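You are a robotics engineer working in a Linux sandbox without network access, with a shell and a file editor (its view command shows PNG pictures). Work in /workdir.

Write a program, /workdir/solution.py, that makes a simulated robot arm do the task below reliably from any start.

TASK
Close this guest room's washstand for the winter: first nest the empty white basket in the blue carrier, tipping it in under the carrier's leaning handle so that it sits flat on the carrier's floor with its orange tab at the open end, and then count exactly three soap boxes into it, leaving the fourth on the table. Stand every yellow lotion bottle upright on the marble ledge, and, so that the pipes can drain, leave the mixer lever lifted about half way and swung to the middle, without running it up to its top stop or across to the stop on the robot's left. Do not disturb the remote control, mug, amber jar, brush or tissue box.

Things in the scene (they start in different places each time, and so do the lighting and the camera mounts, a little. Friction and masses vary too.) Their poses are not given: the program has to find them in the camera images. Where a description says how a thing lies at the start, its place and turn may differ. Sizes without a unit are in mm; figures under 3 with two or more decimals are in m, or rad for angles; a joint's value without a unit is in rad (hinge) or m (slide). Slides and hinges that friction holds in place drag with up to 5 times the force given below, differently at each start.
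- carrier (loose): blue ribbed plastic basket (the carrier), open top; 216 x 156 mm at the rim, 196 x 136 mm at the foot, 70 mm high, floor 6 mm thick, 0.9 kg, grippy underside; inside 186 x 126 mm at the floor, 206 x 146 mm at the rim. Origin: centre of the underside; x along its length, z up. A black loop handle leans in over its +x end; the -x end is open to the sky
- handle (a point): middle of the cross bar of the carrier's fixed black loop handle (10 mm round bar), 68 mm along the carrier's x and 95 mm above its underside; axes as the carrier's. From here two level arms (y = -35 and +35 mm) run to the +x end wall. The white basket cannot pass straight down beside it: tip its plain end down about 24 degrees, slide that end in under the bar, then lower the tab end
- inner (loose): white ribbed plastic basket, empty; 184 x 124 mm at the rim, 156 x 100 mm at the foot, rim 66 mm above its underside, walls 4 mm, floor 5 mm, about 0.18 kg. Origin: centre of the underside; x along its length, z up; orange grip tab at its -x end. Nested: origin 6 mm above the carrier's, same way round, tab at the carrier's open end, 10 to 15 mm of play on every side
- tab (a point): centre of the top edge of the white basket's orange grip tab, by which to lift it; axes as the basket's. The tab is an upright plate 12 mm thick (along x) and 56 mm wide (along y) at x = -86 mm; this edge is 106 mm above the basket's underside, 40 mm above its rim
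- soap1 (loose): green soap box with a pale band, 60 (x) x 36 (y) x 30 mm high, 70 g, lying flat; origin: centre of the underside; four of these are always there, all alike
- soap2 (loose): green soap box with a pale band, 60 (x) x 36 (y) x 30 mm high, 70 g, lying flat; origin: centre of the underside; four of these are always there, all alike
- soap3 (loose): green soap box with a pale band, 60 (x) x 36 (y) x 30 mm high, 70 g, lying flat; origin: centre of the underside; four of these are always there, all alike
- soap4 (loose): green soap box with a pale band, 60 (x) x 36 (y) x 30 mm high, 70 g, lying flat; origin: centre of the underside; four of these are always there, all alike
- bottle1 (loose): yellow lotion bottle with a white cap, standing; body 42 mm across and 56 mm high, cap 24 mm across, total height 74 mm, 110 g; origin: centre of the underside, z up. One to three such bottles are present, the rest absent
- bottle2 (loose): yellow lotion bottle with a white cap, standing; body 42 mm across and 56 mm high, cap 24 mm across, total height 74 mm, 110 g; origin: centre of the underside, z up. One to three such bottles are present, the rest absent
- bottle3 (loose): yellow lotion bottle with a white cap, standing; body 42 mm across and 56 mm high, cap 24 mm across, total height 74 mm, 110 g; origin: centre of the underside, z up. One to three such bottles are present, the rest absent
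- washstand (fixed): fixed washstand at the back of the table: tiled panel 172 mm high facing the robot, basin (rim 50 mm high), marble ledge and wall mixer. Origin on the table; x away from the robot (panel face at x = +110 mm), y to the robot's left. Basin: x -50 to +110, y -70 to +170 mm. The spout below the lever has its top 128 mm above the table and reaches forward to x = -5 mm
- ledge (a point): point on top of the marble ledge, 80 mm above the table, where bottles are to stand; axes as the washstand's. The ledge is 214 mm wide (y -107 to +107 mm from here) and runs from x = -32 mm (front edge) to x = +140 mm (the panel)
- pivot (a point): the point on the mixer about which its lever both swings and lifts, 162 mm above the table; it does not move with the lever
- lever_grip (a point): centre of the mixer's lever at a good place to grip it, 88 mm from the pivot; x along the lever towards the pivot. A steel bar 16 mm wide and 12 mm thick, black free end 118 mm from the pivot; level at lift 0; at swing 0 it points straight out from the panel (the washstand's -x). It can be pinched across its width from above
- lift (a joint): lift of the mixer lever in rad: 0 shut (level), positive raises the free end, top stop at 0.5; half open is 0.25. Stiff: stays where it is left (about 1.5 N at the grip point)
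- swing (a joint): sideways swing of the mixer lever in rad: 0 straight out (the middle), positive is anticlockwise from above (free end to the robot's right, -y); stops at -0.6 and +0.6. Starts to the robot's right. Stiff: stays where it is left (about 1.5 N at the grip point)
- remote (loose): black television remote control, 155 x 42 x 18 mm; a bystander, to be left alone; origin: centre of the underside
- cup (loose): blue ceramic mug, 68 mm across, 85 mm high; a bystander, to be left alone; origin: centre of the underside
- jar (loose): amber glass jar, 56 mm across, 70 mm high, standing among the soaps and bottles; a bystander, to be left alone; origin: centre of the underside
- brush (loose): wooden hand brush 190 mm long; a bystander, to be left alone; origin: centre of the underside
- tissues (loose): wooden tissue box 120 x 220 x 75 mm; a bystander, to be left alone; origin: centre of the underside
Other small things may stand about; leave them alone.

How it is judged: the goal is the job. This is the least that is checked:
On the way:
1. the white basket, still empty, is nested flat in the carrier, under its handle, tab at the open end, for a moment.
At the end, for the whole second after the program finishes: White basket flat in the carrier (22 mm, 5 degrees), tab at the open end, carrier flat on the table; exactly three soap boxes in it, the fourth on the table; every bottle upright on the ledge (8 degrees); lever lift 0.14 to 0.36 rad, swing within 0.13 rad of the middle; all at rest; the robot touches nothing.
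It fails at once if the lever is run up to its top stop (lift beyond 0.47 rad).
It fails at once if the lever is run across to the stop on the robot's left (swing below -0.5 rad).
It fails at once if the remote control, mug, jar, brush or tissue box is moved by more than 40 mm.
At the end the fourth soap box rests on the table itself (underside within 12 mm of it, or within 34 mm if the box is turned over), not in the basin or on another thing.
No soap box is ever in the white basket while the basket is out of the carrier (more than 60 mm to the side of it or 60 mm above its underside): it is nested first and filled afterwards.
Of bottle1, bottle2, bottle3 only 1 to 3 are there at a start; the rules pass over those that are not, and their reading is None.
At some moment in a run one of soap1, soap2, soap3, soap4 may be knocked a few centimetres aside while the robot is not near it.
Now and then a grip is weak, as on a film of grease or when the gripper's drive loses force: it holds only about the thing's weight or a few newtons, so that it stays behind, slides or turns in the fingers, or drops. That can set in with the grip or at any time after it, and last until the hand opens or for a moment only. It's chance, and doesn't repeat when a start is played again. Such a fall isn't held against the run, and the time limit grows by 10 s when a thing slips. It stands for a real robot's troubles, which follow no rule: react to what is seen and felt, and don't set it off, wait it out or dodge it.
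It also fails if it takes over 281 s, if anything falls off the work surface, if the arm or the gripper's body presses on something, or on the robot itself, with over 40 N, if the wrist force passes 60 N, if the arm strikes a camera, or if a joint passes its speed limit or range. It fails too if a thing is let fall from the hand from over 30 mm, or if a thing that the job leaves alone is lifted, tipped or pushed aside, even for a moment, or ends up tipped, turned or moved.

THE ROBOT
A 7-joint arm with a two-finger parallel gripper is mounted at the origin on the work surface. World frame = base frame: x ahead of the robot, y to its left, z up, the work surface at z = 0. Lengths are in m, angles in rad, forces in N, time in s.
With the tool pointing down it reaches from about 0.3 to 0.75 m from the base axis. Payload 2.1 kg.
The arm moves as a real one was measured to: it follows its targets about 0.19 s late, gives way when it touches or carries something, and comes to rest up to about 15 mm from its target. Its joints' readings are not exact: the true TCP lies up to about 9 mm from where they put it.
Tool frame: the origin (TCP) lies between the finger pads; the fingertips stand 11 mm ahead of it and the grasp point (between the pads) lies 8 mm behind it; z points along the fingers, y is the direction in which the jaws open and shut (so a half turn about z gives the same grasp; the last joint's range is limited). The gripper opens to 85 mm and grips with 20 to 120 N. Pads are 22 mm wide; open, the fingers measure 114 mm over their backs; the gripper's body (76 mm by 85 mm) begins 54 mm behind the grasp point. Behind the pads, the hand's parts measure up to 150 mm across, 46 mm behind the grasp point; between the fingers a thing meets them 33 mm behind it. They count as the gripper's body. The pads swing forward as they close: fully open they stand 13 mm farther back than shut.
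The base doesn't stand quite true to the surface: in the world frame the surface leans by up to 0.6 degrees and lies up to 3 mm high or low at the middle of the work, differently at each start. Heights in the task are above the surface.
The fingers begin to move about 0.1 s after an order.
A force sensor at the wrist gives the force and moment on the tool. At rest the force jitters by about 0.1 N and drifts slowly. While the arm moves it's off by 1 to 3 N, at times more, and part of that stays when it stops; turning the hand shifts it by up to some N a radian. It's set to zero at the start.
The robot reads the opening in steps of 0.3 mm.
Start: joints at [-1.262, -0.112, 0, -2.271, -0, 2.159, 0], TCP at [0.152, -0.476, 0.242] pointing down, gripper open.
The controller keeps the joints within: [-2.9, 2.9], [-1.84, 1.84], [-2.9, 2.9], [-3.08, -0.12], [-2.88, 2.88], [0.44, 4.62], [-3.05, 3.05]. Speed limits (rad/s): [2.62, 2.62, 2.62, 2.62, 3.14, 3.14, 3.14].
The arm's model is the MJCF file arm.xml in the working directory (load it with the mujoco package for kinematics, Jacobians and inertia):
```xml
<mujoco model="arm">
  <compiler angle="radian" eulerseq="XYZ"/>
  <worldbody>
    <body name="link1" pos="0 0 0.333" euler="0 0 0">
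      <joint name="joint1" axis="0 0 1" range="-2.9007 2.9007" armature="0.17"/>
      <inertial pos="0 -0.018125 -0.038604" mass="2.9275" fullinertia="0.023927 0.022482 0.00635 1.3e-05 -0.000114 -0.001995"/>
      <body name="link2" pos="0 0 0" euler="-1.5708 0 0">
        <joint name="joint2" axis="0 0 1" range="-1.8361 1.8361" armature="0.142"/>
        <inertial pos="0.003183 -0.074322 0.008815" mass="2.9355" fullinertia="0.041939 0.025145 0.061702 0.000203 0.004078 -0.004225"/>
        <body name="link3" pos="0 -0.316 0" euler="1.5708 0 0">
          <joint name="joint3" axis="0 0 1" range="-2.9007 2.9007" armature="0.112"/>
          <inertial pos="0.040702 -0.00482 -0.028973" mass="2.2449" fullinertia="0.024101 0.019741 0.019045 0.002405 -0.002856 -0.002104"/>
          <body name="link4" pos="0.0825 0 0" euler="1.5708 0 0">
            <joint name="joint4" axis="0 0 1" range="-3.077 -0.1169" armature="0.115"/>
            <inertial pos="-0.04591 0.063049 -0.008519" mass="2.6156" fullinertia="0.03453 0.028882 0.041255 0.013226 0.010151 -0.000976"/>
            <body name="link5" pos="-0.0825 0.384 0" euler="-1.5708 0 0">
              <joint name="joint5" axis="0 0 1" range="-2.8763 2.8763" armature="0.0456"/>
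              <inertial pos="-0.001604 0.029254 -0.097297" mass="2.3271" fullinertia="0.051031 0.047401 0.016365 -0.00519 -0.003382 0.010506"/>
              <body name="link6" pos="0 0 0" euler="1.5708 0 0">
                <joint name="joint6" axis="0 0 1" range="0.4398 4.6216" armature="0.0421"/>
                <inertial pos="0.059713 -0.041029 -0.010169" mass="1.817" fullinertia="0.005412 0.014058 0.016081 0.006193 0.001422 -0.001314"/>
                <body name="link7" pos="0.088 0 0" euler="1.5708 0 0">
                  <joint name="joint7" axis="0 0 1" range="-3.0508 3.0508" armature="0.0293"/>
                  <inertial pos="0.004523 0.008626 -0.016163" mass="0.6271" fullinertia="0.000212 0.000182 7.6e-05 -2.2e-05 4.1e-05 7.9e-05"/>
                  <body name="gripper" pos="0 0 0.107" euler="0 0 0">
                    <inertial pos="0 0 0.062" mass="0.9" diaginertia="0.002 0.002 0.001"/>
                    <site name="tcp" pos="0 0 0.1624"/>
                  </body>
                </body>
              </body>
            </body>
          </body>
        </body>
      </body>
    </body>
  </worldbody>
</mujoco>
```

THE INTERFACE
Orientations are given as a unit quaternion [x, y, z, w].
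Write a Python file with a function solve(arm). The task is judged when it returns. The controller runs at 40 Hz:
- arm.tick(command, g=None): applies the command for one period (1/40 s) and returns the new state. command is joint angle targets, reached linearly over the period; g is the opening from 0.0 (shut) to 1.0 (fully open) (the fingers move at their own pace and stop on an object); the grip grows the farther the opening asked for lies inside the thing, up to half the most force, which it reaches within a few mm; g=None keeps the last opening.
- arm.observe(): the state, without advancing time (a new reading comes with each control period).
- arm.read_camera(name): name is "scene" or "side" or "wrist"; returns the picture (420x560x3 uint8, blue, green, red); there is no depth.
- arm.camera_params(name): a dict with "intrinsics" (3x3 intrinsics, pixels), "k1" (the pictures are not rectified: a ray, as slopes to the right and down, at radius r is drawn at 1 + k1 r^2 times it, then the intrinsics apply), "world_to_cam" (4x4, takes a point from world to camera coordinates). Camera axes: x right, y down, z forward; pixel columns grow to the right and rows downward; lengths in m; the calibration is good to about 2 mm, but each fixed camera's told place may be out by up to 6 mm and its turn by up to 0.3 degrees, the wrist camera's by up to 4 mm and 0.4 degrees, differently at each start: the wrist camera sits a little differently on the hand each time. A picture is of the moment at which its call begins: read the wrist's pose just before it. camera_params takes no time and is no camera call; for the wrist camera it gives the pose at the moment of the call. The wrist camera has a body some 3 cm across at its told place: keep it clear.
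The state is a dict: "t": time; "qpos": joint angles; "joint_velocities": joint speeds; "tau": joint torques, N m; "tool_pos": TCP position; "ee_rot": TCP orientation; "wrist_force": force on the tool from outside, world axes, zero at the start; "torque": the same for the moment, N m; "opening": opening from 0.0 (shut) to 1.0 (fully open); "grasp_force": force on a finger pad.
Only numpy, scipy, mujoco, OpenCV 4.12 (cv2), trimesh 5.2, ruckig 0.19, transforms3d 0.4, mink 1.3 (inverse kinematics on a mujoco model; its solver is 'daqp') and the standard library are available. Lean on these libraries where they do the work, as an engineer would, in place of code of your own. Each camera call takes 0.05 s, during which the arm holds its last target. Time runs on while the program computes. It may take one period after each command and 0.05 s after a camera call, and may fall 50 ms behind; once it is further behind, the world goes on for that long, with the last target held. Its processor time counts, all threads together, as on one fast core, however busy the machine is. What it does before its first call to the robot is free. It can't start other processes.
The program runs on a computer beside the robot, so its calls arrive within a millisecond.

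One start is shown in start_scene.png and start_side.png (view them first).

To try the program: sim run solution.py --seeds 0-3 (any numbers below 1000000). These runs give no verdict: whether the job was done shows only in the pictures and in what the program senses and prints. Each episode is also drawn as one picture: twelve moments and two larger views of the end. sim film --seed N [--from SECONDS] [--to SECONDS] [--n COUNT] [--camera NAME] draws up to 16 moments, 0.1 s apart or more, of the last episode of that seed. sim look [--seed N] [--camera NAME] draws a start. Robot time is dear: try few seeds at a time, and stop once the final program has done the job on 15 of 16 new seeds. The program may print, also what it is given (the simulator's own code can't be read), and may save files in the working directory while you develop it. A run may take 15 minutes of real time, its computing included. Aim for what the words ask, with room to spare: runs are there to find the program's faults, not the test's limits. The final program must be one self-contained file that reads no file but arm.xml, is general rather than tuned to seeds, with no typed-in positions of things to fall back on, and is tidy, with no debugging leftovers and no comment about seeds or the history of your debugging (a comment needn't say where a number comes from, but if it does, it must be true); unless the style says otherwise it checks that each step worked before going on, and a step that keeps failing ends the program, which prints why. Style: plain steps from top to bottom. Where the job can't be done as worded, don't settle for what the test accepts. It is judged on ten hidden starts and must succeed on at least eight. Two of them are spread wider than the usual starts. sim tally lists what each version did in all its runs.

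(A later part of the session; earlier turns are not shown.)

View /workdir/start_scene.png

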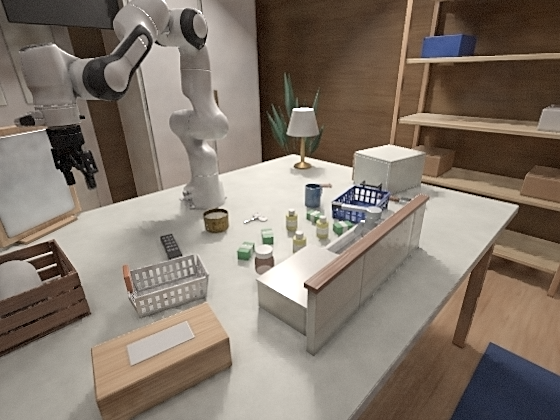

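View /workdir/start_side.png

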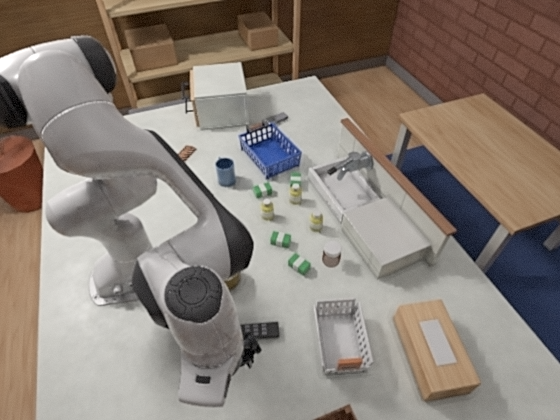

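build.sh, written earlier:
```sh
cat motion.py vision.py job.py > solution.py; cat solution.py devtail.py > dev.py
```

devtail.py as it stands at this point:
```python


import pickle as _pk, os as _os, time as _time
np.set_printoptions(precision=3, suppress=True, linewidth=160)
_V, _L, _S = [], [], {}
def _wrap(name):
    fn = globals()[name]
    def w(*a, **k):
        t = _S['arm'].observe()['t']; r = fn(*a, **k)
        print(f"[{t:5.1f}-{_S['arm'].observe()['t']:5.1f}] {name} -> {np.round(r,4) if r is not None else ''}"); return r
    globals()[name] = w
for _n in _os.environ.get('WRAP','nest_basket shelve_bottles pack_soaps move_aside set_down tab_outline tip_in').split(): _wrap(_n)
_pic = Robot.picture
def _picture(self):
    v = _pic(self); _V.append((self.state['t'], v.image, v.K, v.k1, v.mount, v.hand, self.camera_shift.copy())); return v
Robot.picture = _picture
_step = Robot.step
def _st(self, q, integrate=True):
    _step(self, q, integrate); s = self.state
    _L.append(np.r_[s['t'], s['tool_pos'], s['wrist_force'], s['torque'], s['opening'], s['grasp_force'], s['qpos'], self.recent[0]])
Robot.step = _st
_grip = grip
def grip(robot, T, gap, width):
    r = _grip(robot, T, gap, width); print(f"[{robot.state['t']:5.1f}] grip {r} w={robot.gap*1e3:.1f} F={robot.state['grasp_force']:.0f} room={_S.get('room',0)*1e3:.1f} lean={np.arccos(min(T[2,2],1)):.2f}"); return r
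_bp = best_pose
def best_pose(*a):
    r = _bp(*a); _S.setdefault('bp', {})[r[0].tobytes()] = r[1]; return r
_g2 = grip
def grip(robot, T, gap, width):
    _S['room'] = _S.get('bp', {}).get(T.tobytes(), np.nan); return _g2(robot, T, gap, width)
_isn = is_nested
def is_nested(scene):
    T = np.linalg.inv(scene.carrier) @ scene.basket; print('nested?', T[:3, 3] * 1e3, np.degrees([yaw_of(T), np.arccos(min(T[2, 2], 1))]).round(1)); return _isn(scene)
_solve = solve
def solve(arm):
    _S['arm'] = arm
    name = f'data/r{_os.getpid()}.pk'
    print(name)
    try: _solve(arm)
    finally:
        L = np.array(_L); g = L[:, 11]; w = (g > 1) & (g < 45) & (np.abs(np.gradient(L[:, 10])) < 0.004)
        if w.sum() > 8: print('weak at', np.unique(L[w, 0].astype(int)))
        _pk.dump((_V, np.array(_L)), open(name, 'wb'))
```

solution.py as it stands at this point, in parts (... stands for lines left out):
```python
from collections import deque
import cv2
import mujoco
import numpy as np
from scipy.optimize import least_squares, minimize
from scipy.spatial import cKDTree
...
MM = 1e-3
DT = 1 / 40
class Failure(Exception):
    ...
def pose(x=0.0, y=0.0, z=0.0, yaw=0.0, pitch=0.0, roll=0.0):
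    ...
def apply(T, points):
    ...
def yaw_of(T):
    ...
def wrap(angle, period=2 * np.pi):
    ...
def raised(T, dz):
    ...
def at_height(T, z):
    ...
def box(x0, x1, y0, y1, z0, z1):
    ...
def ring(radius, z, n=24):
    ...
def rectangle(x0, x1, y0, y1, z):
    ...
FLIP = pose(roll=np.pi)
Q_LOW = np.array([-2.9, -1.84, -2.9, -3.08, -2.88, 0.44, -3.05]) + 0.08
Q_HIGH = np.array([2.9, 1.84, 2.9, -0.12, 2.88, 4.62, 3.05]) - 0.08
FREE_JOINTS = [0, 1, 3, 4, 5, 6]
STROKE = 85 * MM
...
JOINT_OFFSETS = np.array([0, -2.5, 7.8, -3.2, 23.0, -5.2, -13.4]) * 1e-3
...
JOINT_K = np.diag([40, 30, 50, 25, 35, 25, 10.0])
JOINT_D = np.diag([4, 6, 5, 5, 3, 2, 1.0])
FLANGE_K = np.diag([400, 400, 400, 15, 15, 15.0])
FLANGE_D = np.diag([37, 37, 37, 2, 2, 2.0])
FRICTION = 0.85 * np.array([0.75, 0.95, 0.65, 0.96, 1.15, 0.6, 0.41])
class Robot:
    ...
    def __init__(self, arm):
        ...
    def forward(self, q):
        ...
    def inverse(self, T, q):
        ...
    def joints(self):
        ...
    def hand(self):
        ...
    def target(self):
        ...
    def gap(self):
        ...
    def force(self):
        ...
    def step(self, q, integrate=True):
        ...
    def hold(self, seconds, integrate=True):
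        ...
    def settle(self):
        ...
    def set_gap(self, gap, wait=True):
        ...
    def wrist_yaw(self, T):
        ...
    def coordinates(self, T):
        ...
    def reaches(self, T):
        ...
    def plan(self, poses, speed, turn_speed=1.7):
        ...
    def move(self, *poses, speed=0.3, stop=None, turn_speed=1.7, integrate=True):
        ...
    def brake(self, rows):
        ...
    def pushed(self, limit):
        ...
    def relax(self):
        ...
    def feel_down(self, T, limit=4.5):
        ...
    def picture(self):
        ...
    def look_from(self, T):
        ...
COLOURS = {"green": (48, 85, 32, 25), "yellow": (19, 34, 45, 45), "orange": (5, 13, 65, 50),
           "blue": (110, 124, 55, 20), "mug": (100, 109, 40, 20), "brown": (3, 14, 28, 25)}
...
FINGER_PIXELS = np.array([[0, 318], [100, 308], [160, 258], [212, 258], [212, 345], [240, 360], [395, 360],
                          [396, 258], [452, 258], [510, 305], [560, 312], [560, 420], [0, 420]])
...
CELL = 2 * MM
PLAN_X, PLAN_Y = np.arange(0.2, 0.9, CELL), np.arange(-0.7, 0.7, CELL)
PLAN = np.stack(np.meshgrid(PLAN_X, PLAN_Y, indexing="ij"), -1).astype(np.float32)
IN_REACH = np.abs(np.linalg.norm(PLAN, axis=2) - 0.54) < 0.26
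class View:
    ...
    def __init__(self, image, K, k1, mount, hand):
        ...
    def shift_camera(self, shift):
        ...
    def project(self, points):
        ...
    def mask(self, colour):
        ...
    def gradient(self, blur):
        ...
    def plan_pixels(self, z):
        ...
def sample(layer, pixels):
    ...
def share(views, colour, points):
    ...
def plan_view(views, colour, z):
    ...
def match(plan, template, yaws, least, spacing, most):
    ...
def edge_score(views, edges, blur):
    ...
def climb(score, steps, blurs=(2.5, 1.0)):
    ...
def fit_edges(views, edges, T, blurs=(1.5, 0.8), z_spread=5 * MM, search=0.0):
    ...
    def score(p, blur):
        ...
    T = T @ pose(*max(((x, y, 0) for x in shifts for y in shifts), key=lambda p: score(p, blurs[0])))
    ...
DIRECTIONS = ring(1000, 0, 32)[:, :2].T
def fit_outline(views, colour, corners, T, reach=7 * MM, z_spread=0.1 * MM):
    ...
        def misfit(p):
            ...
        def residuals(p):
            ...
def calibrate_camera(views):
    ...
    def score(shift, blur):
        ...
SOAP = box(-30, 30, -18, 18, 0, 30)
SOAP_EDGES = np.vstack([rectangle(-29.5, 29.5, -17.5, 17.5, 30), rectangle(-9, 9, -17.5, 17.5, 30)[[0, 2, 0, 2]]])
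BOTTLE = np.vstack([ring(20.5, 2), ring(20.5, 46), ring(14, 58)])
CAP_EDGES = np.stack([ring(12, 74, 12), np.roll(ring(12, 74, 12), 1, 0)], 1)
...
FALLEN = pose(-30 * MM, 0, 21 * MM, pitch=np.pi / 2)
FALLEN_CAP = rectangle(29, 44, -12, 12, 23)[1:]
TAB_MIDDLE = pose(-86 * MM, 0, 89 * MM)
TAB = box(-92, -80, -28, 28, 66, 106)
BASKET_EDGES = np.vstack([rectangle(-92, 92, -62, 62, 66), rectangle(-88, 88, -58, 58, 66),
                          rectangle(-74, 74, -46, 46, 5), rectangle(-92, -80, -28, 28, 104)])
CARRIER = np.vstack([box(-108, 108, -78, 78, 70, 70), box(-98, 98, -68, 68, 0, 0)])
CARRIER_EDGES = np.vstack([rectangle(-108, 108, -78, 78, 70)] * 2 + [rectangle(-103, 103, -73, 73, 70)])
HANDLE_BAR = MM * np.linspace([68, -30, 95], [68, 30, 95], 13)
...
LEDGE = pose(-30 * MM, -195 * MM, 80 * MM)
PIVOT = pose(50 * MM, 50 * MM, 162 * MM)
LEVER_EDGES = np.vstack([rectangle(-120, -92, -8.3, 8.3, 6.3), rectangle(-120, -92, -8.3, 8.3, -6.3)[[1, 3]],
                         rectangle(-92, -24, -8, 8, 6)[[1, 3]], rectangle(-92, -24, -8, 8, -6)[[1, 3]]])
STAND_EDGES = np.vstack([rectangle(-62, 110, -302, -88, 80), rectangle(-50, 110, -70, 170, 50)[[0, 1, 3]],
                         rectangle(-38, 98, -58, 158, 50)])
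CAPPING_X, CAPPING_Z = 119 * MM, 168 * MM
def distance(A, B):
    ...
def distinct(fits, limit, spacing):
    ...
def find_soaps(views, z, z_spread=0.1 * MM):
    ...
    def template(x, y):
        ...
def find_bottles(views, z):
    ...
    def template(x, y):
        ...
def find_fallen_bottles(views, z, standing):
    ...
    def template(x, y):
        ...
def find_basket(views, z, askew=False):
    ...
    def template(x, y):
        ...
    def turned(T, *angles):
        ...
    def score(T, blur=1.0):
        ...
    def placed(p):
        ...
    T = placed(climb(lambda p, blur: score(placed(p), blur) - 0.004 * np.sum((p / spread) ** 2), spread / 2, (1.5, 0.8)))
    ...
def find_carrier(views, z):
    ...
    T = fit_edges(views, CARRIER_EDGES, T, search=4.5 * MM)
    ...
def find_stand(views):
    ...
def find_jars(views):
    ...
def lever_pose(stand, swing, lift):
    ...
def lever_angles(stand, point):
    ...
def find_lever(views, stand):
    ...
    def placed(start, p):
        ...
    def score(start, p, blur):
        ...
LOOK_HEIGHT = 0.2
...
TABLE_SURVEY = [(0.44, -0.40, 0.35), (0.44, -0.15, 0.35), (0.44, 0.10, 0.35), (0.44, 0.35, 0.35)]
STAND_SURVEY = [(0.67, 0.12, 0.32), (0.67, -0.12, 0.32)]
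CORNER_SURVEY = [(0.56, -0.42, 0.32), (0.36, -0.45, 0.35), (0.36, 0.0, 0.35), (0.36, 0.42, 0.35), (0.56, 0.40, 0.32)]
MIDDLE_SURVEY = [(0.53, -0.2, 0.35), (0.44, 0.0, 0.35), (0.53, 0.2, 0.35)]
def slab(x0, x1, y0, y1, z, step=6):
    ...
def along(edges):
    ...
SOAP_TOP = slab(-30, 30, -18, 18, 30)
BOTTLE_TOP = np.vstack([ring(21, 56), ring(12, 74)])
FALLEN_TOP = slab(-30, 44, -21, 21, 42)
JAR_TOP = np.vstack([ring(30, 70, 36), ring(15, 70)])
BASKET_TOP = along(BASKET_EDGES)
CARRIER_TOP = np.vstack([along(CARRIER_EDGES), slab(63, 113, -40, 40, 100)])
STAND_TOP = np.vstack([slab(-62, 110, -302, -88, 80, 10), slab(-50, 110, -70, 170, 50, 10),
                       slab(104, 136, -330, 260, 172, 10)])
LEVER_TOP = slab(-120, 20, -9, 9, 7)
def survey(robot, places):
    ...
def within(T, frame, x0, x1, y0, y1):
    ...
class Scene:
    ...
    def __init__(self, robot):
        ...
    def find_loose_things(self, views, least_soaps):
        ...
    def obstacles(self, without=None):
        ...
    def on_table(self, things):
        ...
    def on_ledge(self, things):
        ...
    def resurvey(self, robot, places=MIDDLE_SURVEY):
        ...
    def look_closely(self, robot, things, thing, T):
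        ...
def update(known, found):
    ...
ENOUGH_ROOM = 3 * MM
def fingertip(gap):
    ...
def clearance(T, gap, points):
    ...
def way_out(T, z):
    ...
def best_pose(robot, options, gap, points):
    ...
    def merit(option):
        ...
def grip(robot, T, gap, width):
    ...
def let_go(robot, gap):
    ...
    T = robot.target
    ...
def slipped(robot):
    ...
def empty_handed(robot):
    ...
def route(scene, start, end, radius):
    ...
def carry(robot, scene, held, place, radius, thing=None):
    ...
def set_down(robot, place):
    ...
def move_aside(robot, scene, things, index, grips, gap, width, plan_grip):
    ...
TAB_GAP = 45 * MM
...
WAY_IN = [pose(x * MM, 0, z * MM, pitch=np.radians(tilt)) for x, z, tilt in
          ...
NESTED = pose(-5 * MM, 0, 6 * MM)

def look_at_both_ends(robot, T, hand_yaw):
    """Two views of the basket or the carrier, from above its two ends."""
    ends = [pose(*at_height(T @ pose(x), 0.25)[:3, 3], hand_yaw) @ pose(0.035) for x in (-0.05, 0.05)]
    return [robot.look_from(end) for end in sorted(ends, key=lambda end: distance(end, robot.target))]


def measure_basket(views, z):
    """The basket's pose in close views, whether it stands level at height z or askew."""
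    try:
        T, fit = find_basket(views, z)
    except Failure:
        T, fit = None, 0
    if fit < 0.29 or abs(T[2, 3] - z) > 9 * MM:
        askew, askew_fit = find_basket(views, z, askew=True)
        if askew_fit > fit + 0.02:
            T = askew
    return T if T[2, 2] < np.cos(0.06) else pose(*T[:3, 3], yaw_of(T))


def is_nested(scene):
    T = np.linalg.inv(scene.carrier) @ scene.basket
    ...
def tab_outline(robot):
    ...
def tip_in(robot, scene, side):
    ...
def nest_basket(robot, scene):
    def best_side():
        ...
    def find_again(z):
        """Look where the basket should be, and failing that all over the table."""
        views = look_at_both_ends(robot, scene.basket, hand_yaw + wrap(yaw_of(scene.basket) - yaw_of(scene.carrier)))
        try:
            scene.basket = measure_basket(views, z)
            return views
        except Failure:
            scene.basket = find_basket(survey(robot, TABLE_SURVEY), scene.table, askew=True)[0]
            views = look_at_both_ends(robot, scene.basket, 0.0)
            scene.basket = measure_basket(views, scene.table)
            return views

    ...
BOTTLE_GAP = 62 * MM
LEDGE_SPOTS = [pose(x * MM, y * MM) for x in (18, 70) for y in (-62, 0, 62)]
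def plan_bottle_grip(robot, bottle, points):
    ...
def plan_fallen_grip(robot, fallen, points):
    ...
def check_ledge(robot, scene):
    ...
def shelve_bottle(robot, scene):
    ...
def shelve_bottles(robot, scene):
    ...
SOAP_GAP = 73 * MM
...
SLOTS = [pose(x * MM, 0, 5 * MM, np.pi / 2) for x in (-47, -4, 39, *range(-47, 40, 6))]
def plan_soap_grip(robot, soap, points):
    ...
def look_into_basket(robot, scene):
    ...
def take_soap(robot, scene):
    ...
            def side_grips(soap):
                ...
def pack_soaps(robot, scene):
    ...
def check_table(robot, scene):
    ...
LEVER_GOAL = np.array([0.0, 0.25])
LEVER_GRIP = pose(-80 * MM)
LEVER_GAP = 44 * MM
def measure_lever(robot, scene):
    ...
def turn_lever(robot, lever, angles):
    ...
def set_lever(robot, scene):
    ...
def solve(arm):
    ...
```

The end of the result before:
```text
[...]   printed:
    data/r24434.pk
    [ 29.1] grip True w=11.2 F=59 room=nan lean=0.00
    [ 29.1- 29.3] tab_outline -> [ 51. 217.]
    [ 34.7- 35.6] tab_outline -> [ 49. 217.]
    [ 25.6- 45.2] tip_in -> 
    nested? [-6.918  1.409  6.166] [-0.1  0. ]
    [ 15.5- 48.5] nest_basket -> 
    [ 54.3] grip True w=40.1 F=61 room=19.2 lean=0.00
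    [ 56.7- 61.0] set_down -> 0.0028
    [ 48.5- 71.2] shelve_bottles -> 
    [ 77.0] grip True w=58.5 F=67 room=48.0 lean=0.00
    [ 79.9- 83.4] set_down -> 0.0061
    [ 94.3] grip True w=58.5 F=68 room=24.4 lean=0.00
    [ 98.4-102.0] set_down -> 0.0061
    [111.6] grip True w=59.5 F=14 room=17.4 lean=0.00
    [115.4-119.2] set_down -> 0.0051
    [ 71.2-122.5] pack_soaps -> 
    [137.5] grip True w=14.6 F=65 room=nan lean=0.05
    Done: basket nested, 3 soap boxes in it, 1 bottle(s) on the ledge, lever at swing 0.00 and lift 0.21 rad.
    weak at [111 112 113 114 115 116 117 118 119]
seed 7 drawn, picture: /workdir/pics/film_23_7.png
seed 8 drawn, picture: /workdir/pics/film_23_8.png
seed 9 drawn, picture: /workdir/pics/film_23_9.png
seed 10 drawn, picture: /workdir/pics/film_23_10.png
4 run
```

```bash
cd /workdir; sed -i "s/np.round(r,4) if r/np.round(np.asarray(r,float),4) if r/" devtail.py; cat > inj_bottle.py <<'E'

def _solve(arm):
    robot = Robot(arm); scene = Scene(robot)
    rng = np.random.default_rng(int(scene.bottles[0][0,3]*20))
    for b in list(scene.bottles)[:2]:
        pts = scene.obstacles(b); i = scene.look_closely(robot, scene.bottles, b, pose()); b = scene.bottles[i]
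        opts = [b @ pose(z=.041, yaw=y, pitch=.3) for y in rng.uniform(-3, 3, 12)]
        T = max(opts, key=lambda T: robot.reaches(T) * robot.reaches(T @ pose(pitch=-.9)) * min(.03, clearance(T @ pose(pitch=-.9), .062, pts), clearance(T, .062, pts), clearance(pose(*b[:3,3], yaw_of(T)) @ pose(-.04,0,.02), .04, pts)))
        grip(robot, T, BOTTLE_GAP, .042); robot.move(raised(T, .008)); robot.move(raised(T, .003) @ pose(pitch=-.9), turn_speed=.8); let_go(robot, .08)
        print('toppled heading', np.degrees(wrap(yaw_of(T) + np.pi)))
    scene.resurvey(robot); print([(T[:2,3], np.degrees(yaw_of(T))) for T in scene.fallen], len(scene.bottles))
    try: shelve_bottles(robot, scene); print('OK', len(scene.shelved))
    except Failure as e: print('FAIL', e)
E
cat > inj_basket.py <<'E'

def _solve(arm):
    robot = Robot(arm); scene = Scene(robot)
    mode = int(scene.basket[1,3]*-100) % 3; mode = MODES[min(MODES, key=lambda y: abs(y - scene.basket[1,3]))]
    side = TAB_MIDDLE @ pose(yaw=-np.pi/2); held = np.linalg.inv(side)
    scene.basket = measure_basket(look_at_both_ends(robot, scene.basket, yaw_of(scene.basket @ side)), scene.table); home = scene.basket
    grip(robot, scene.basket @ side, TAB_GAP, .012)
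    print('mode', mode)
    if mode == 0:
        carry(robot, scene, held, scene.carrier @ pose(-.057,0,.095) @ side, .15, scene.basket)
        robot.move(*[scene.carrier @ T @ side for T in WAY_IN[:2]], speed=.06); robot.feel_down(raised(robot.target, -.03), 3); guess = scene.carrier @ NESTED
    elif mode == 1:
        carry(robot, scene, held, scene.carrier @ pose(0,0,.105) @ side, .15, scene.basket)
        robot.move(scene.carrier @ pose(.0,0,.07,pitch=-.45) @ side, speed=.05, turn_speed=.4); robot.feel_down(raised(robot.target, -.05), 3); guess = scene.carrier @ NESTED
    else:
        s = min(scene.soaps, key=lambda T: T[1,3]); goal = pose(*s[:3,3], yaw_of(scene.basket)) @ pose(-.06, 0, .03)
        carry(robot, scene, held, goal @ side, .15, scene.basket); set_down(robot, goal @ side); guess = goal
    let_go(robot, TAB_GAP)
    global tip_in
    real = tip_in; first = [1]
    def tip(robot, scene, side):
        if first: first.pop(); scene.basket = guess; return
        real(robot, scene, side)
    tip_in = tip; _mb = measure_basket; n = [1]
    def mb(views, z):
        if n: n.pop(); return home
        T = _mb(views, z); print('basket', T[:3,3], np.degrees(robot.coordinates(T)[3:])); return T
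    globals()['measure_basket'] = mb
    try: nest_basket(robot, scene); print('OK')
    except Failure as e: print('FAIL', e)
MODES = {-.35: 0, -.411: 1, -.431: 2}
E
sh build.sh; cat dev.py inj_bottle.py > t1.py; cat dev.py inj_basket.py > t2.py; sim run t1.py --seeds 2,5; sim run t2.py --seeds 1,2,5
```

```text
seed 2: ran (72.91 s, 2.41 s of it while the program computed)
  peaks (forces smoothed over 0.04 s; joint_speed as a share of its limit): {'wrist_N': 7.16, 'joint_speed': 0.61}
  printed:
    data/r32536.pk
    [ 21.1] grip True w=40.4 F=61 room=nan lean=0.30
    toppled heading -174.23683433253703
    [ 35.8] grip True w=40.4 F=61 room=nan lean=0.30
    toppled heading -93.2431220268234
    [(array([ 0.497, -0.215]), np.float64(-175.3375266180987)), (array([0.456, 0.172]), np.float64(-96.76630862708737))] 0
    [ 60.1] grip True w=40.1 F=61 room=10.1 lean=0.79
    [ 66.6- 69.5] set_down -> 0.0062
    FAIL a pose near [ 0.703 -0.179  0.277] is out of the arm's reach
seed 5: stopped at 27.37 s: the program stopped with an error, or used up its computing time (27.37 s, 1.92 s of it while the program computed)
  peaks (forces smoothed over 0.04 s; joint_speed as a share of its limit): {'wrist_N': 6.68, 'joint_speed': 0.54}
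  printed:
    Traceback (most recent call last):
      File "/workdir/t1.py", line 1375, in solve
        try: _solve(arm)
             ~~~~~~^^^^^
      File "/workdir/t1.py", line 1385, in _solve
        pts = scene.obstacles(b); i = scene.look_closely(robot, scene.bottles, b, pose()); b = scene.bottles[i]
                                      ~~~~~~~~~~~~~~~~~~^^^^^^^^^^^^^^^^^^^^^^^^^^^^^^^^^
      File "/workdir/t1.py", line 820, in look_closely
        index = next(i for i, other in enumerate(things) if other is thing)
    StopIteration
    data/r32537.pk
    [ 22.1] grip True w=40.4 F=61 room=nan lean=0.30
    toppled heading -71.55638030604098
seed 2 drawn, picture: /workdir/pics/film_25_2.png
seed 5 drawn, picture: /workdir/pics/film_25_5.png
2 run
seed 1: ran (38.74 s, 1.82 s of it while the program computed)
  peaks (forces smoothed over 0.04 s; joint_speed as a share of its limit): {'wrist_N': 4.12, 'joint_speed': 0.44}
  printed:
    data/r2101.pk
    [ 23.1] grip True w=11.2 F=60 room=nan lean=0.00
    mode 0
    FAIL the blue thing seen does not have the carrier's outline
seed 2: ran (41.43 s, 1.93 s of it while the program computed)
  peaks (forces smoothed over 0.04 s; joint_speed as a share of its limit): {'wrist_N': 4.43, 'joint_speed': 0.53}
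  printed:
    data/r2099.pk
    [ 23.9] grip True w=11.2 F=59 room=nan lean=0.00
    mode 1
    FAIL the blue thing seen does not have the carrier's outline
seed 5: ran (71.74 s, 2.79 s of it while the program computed)
  peaks (forces smoothed over 0.04 s; joint_speed as a share of its limit): {'wrist_N': 3.3, 'joint_speed': 0.46}
  printed:
    data/r2100.pk
    [ 22.9] grip True w=11.2 F=60 room=nan lean=0.00
    mode 2
    [ 25.4- 29.6] set_down -> -0.0071
    basket [ 0.402 -0.263  0.02 ] [ 73.416 -14.24    9.1  ]
    nested? [-566.298   46.44    19.49 ] [-9.2 16.8]
    The basket is not nested yet; trying again.
    [ 52.7] grip True w=11.2 F=60 room=nan lean=0.29
    [ 52.7- 52.9] tab_outline -> [ 40. 200.]
    [ 57.2- 58.2] tab_outline -> [ 41. 200.]
    [ 47.7- 67.1] tip_in -> 
    basket [0.521 0.288 0.004] [82.354  0.     0.   ]
    nested? [-5.282 -1.097  4.261] [-0.3  0. ]
    [ 31.8- 70.4] nest_basket -> 
    OK
seed 1 drawn, picture: /workdir/pics/film_28_1.png
seed 2 drawn, picture: /workdir/pics/film_28_2.png
seed 5 drawn, picture: /workdir/pics/film_28_5.png
3 run
```

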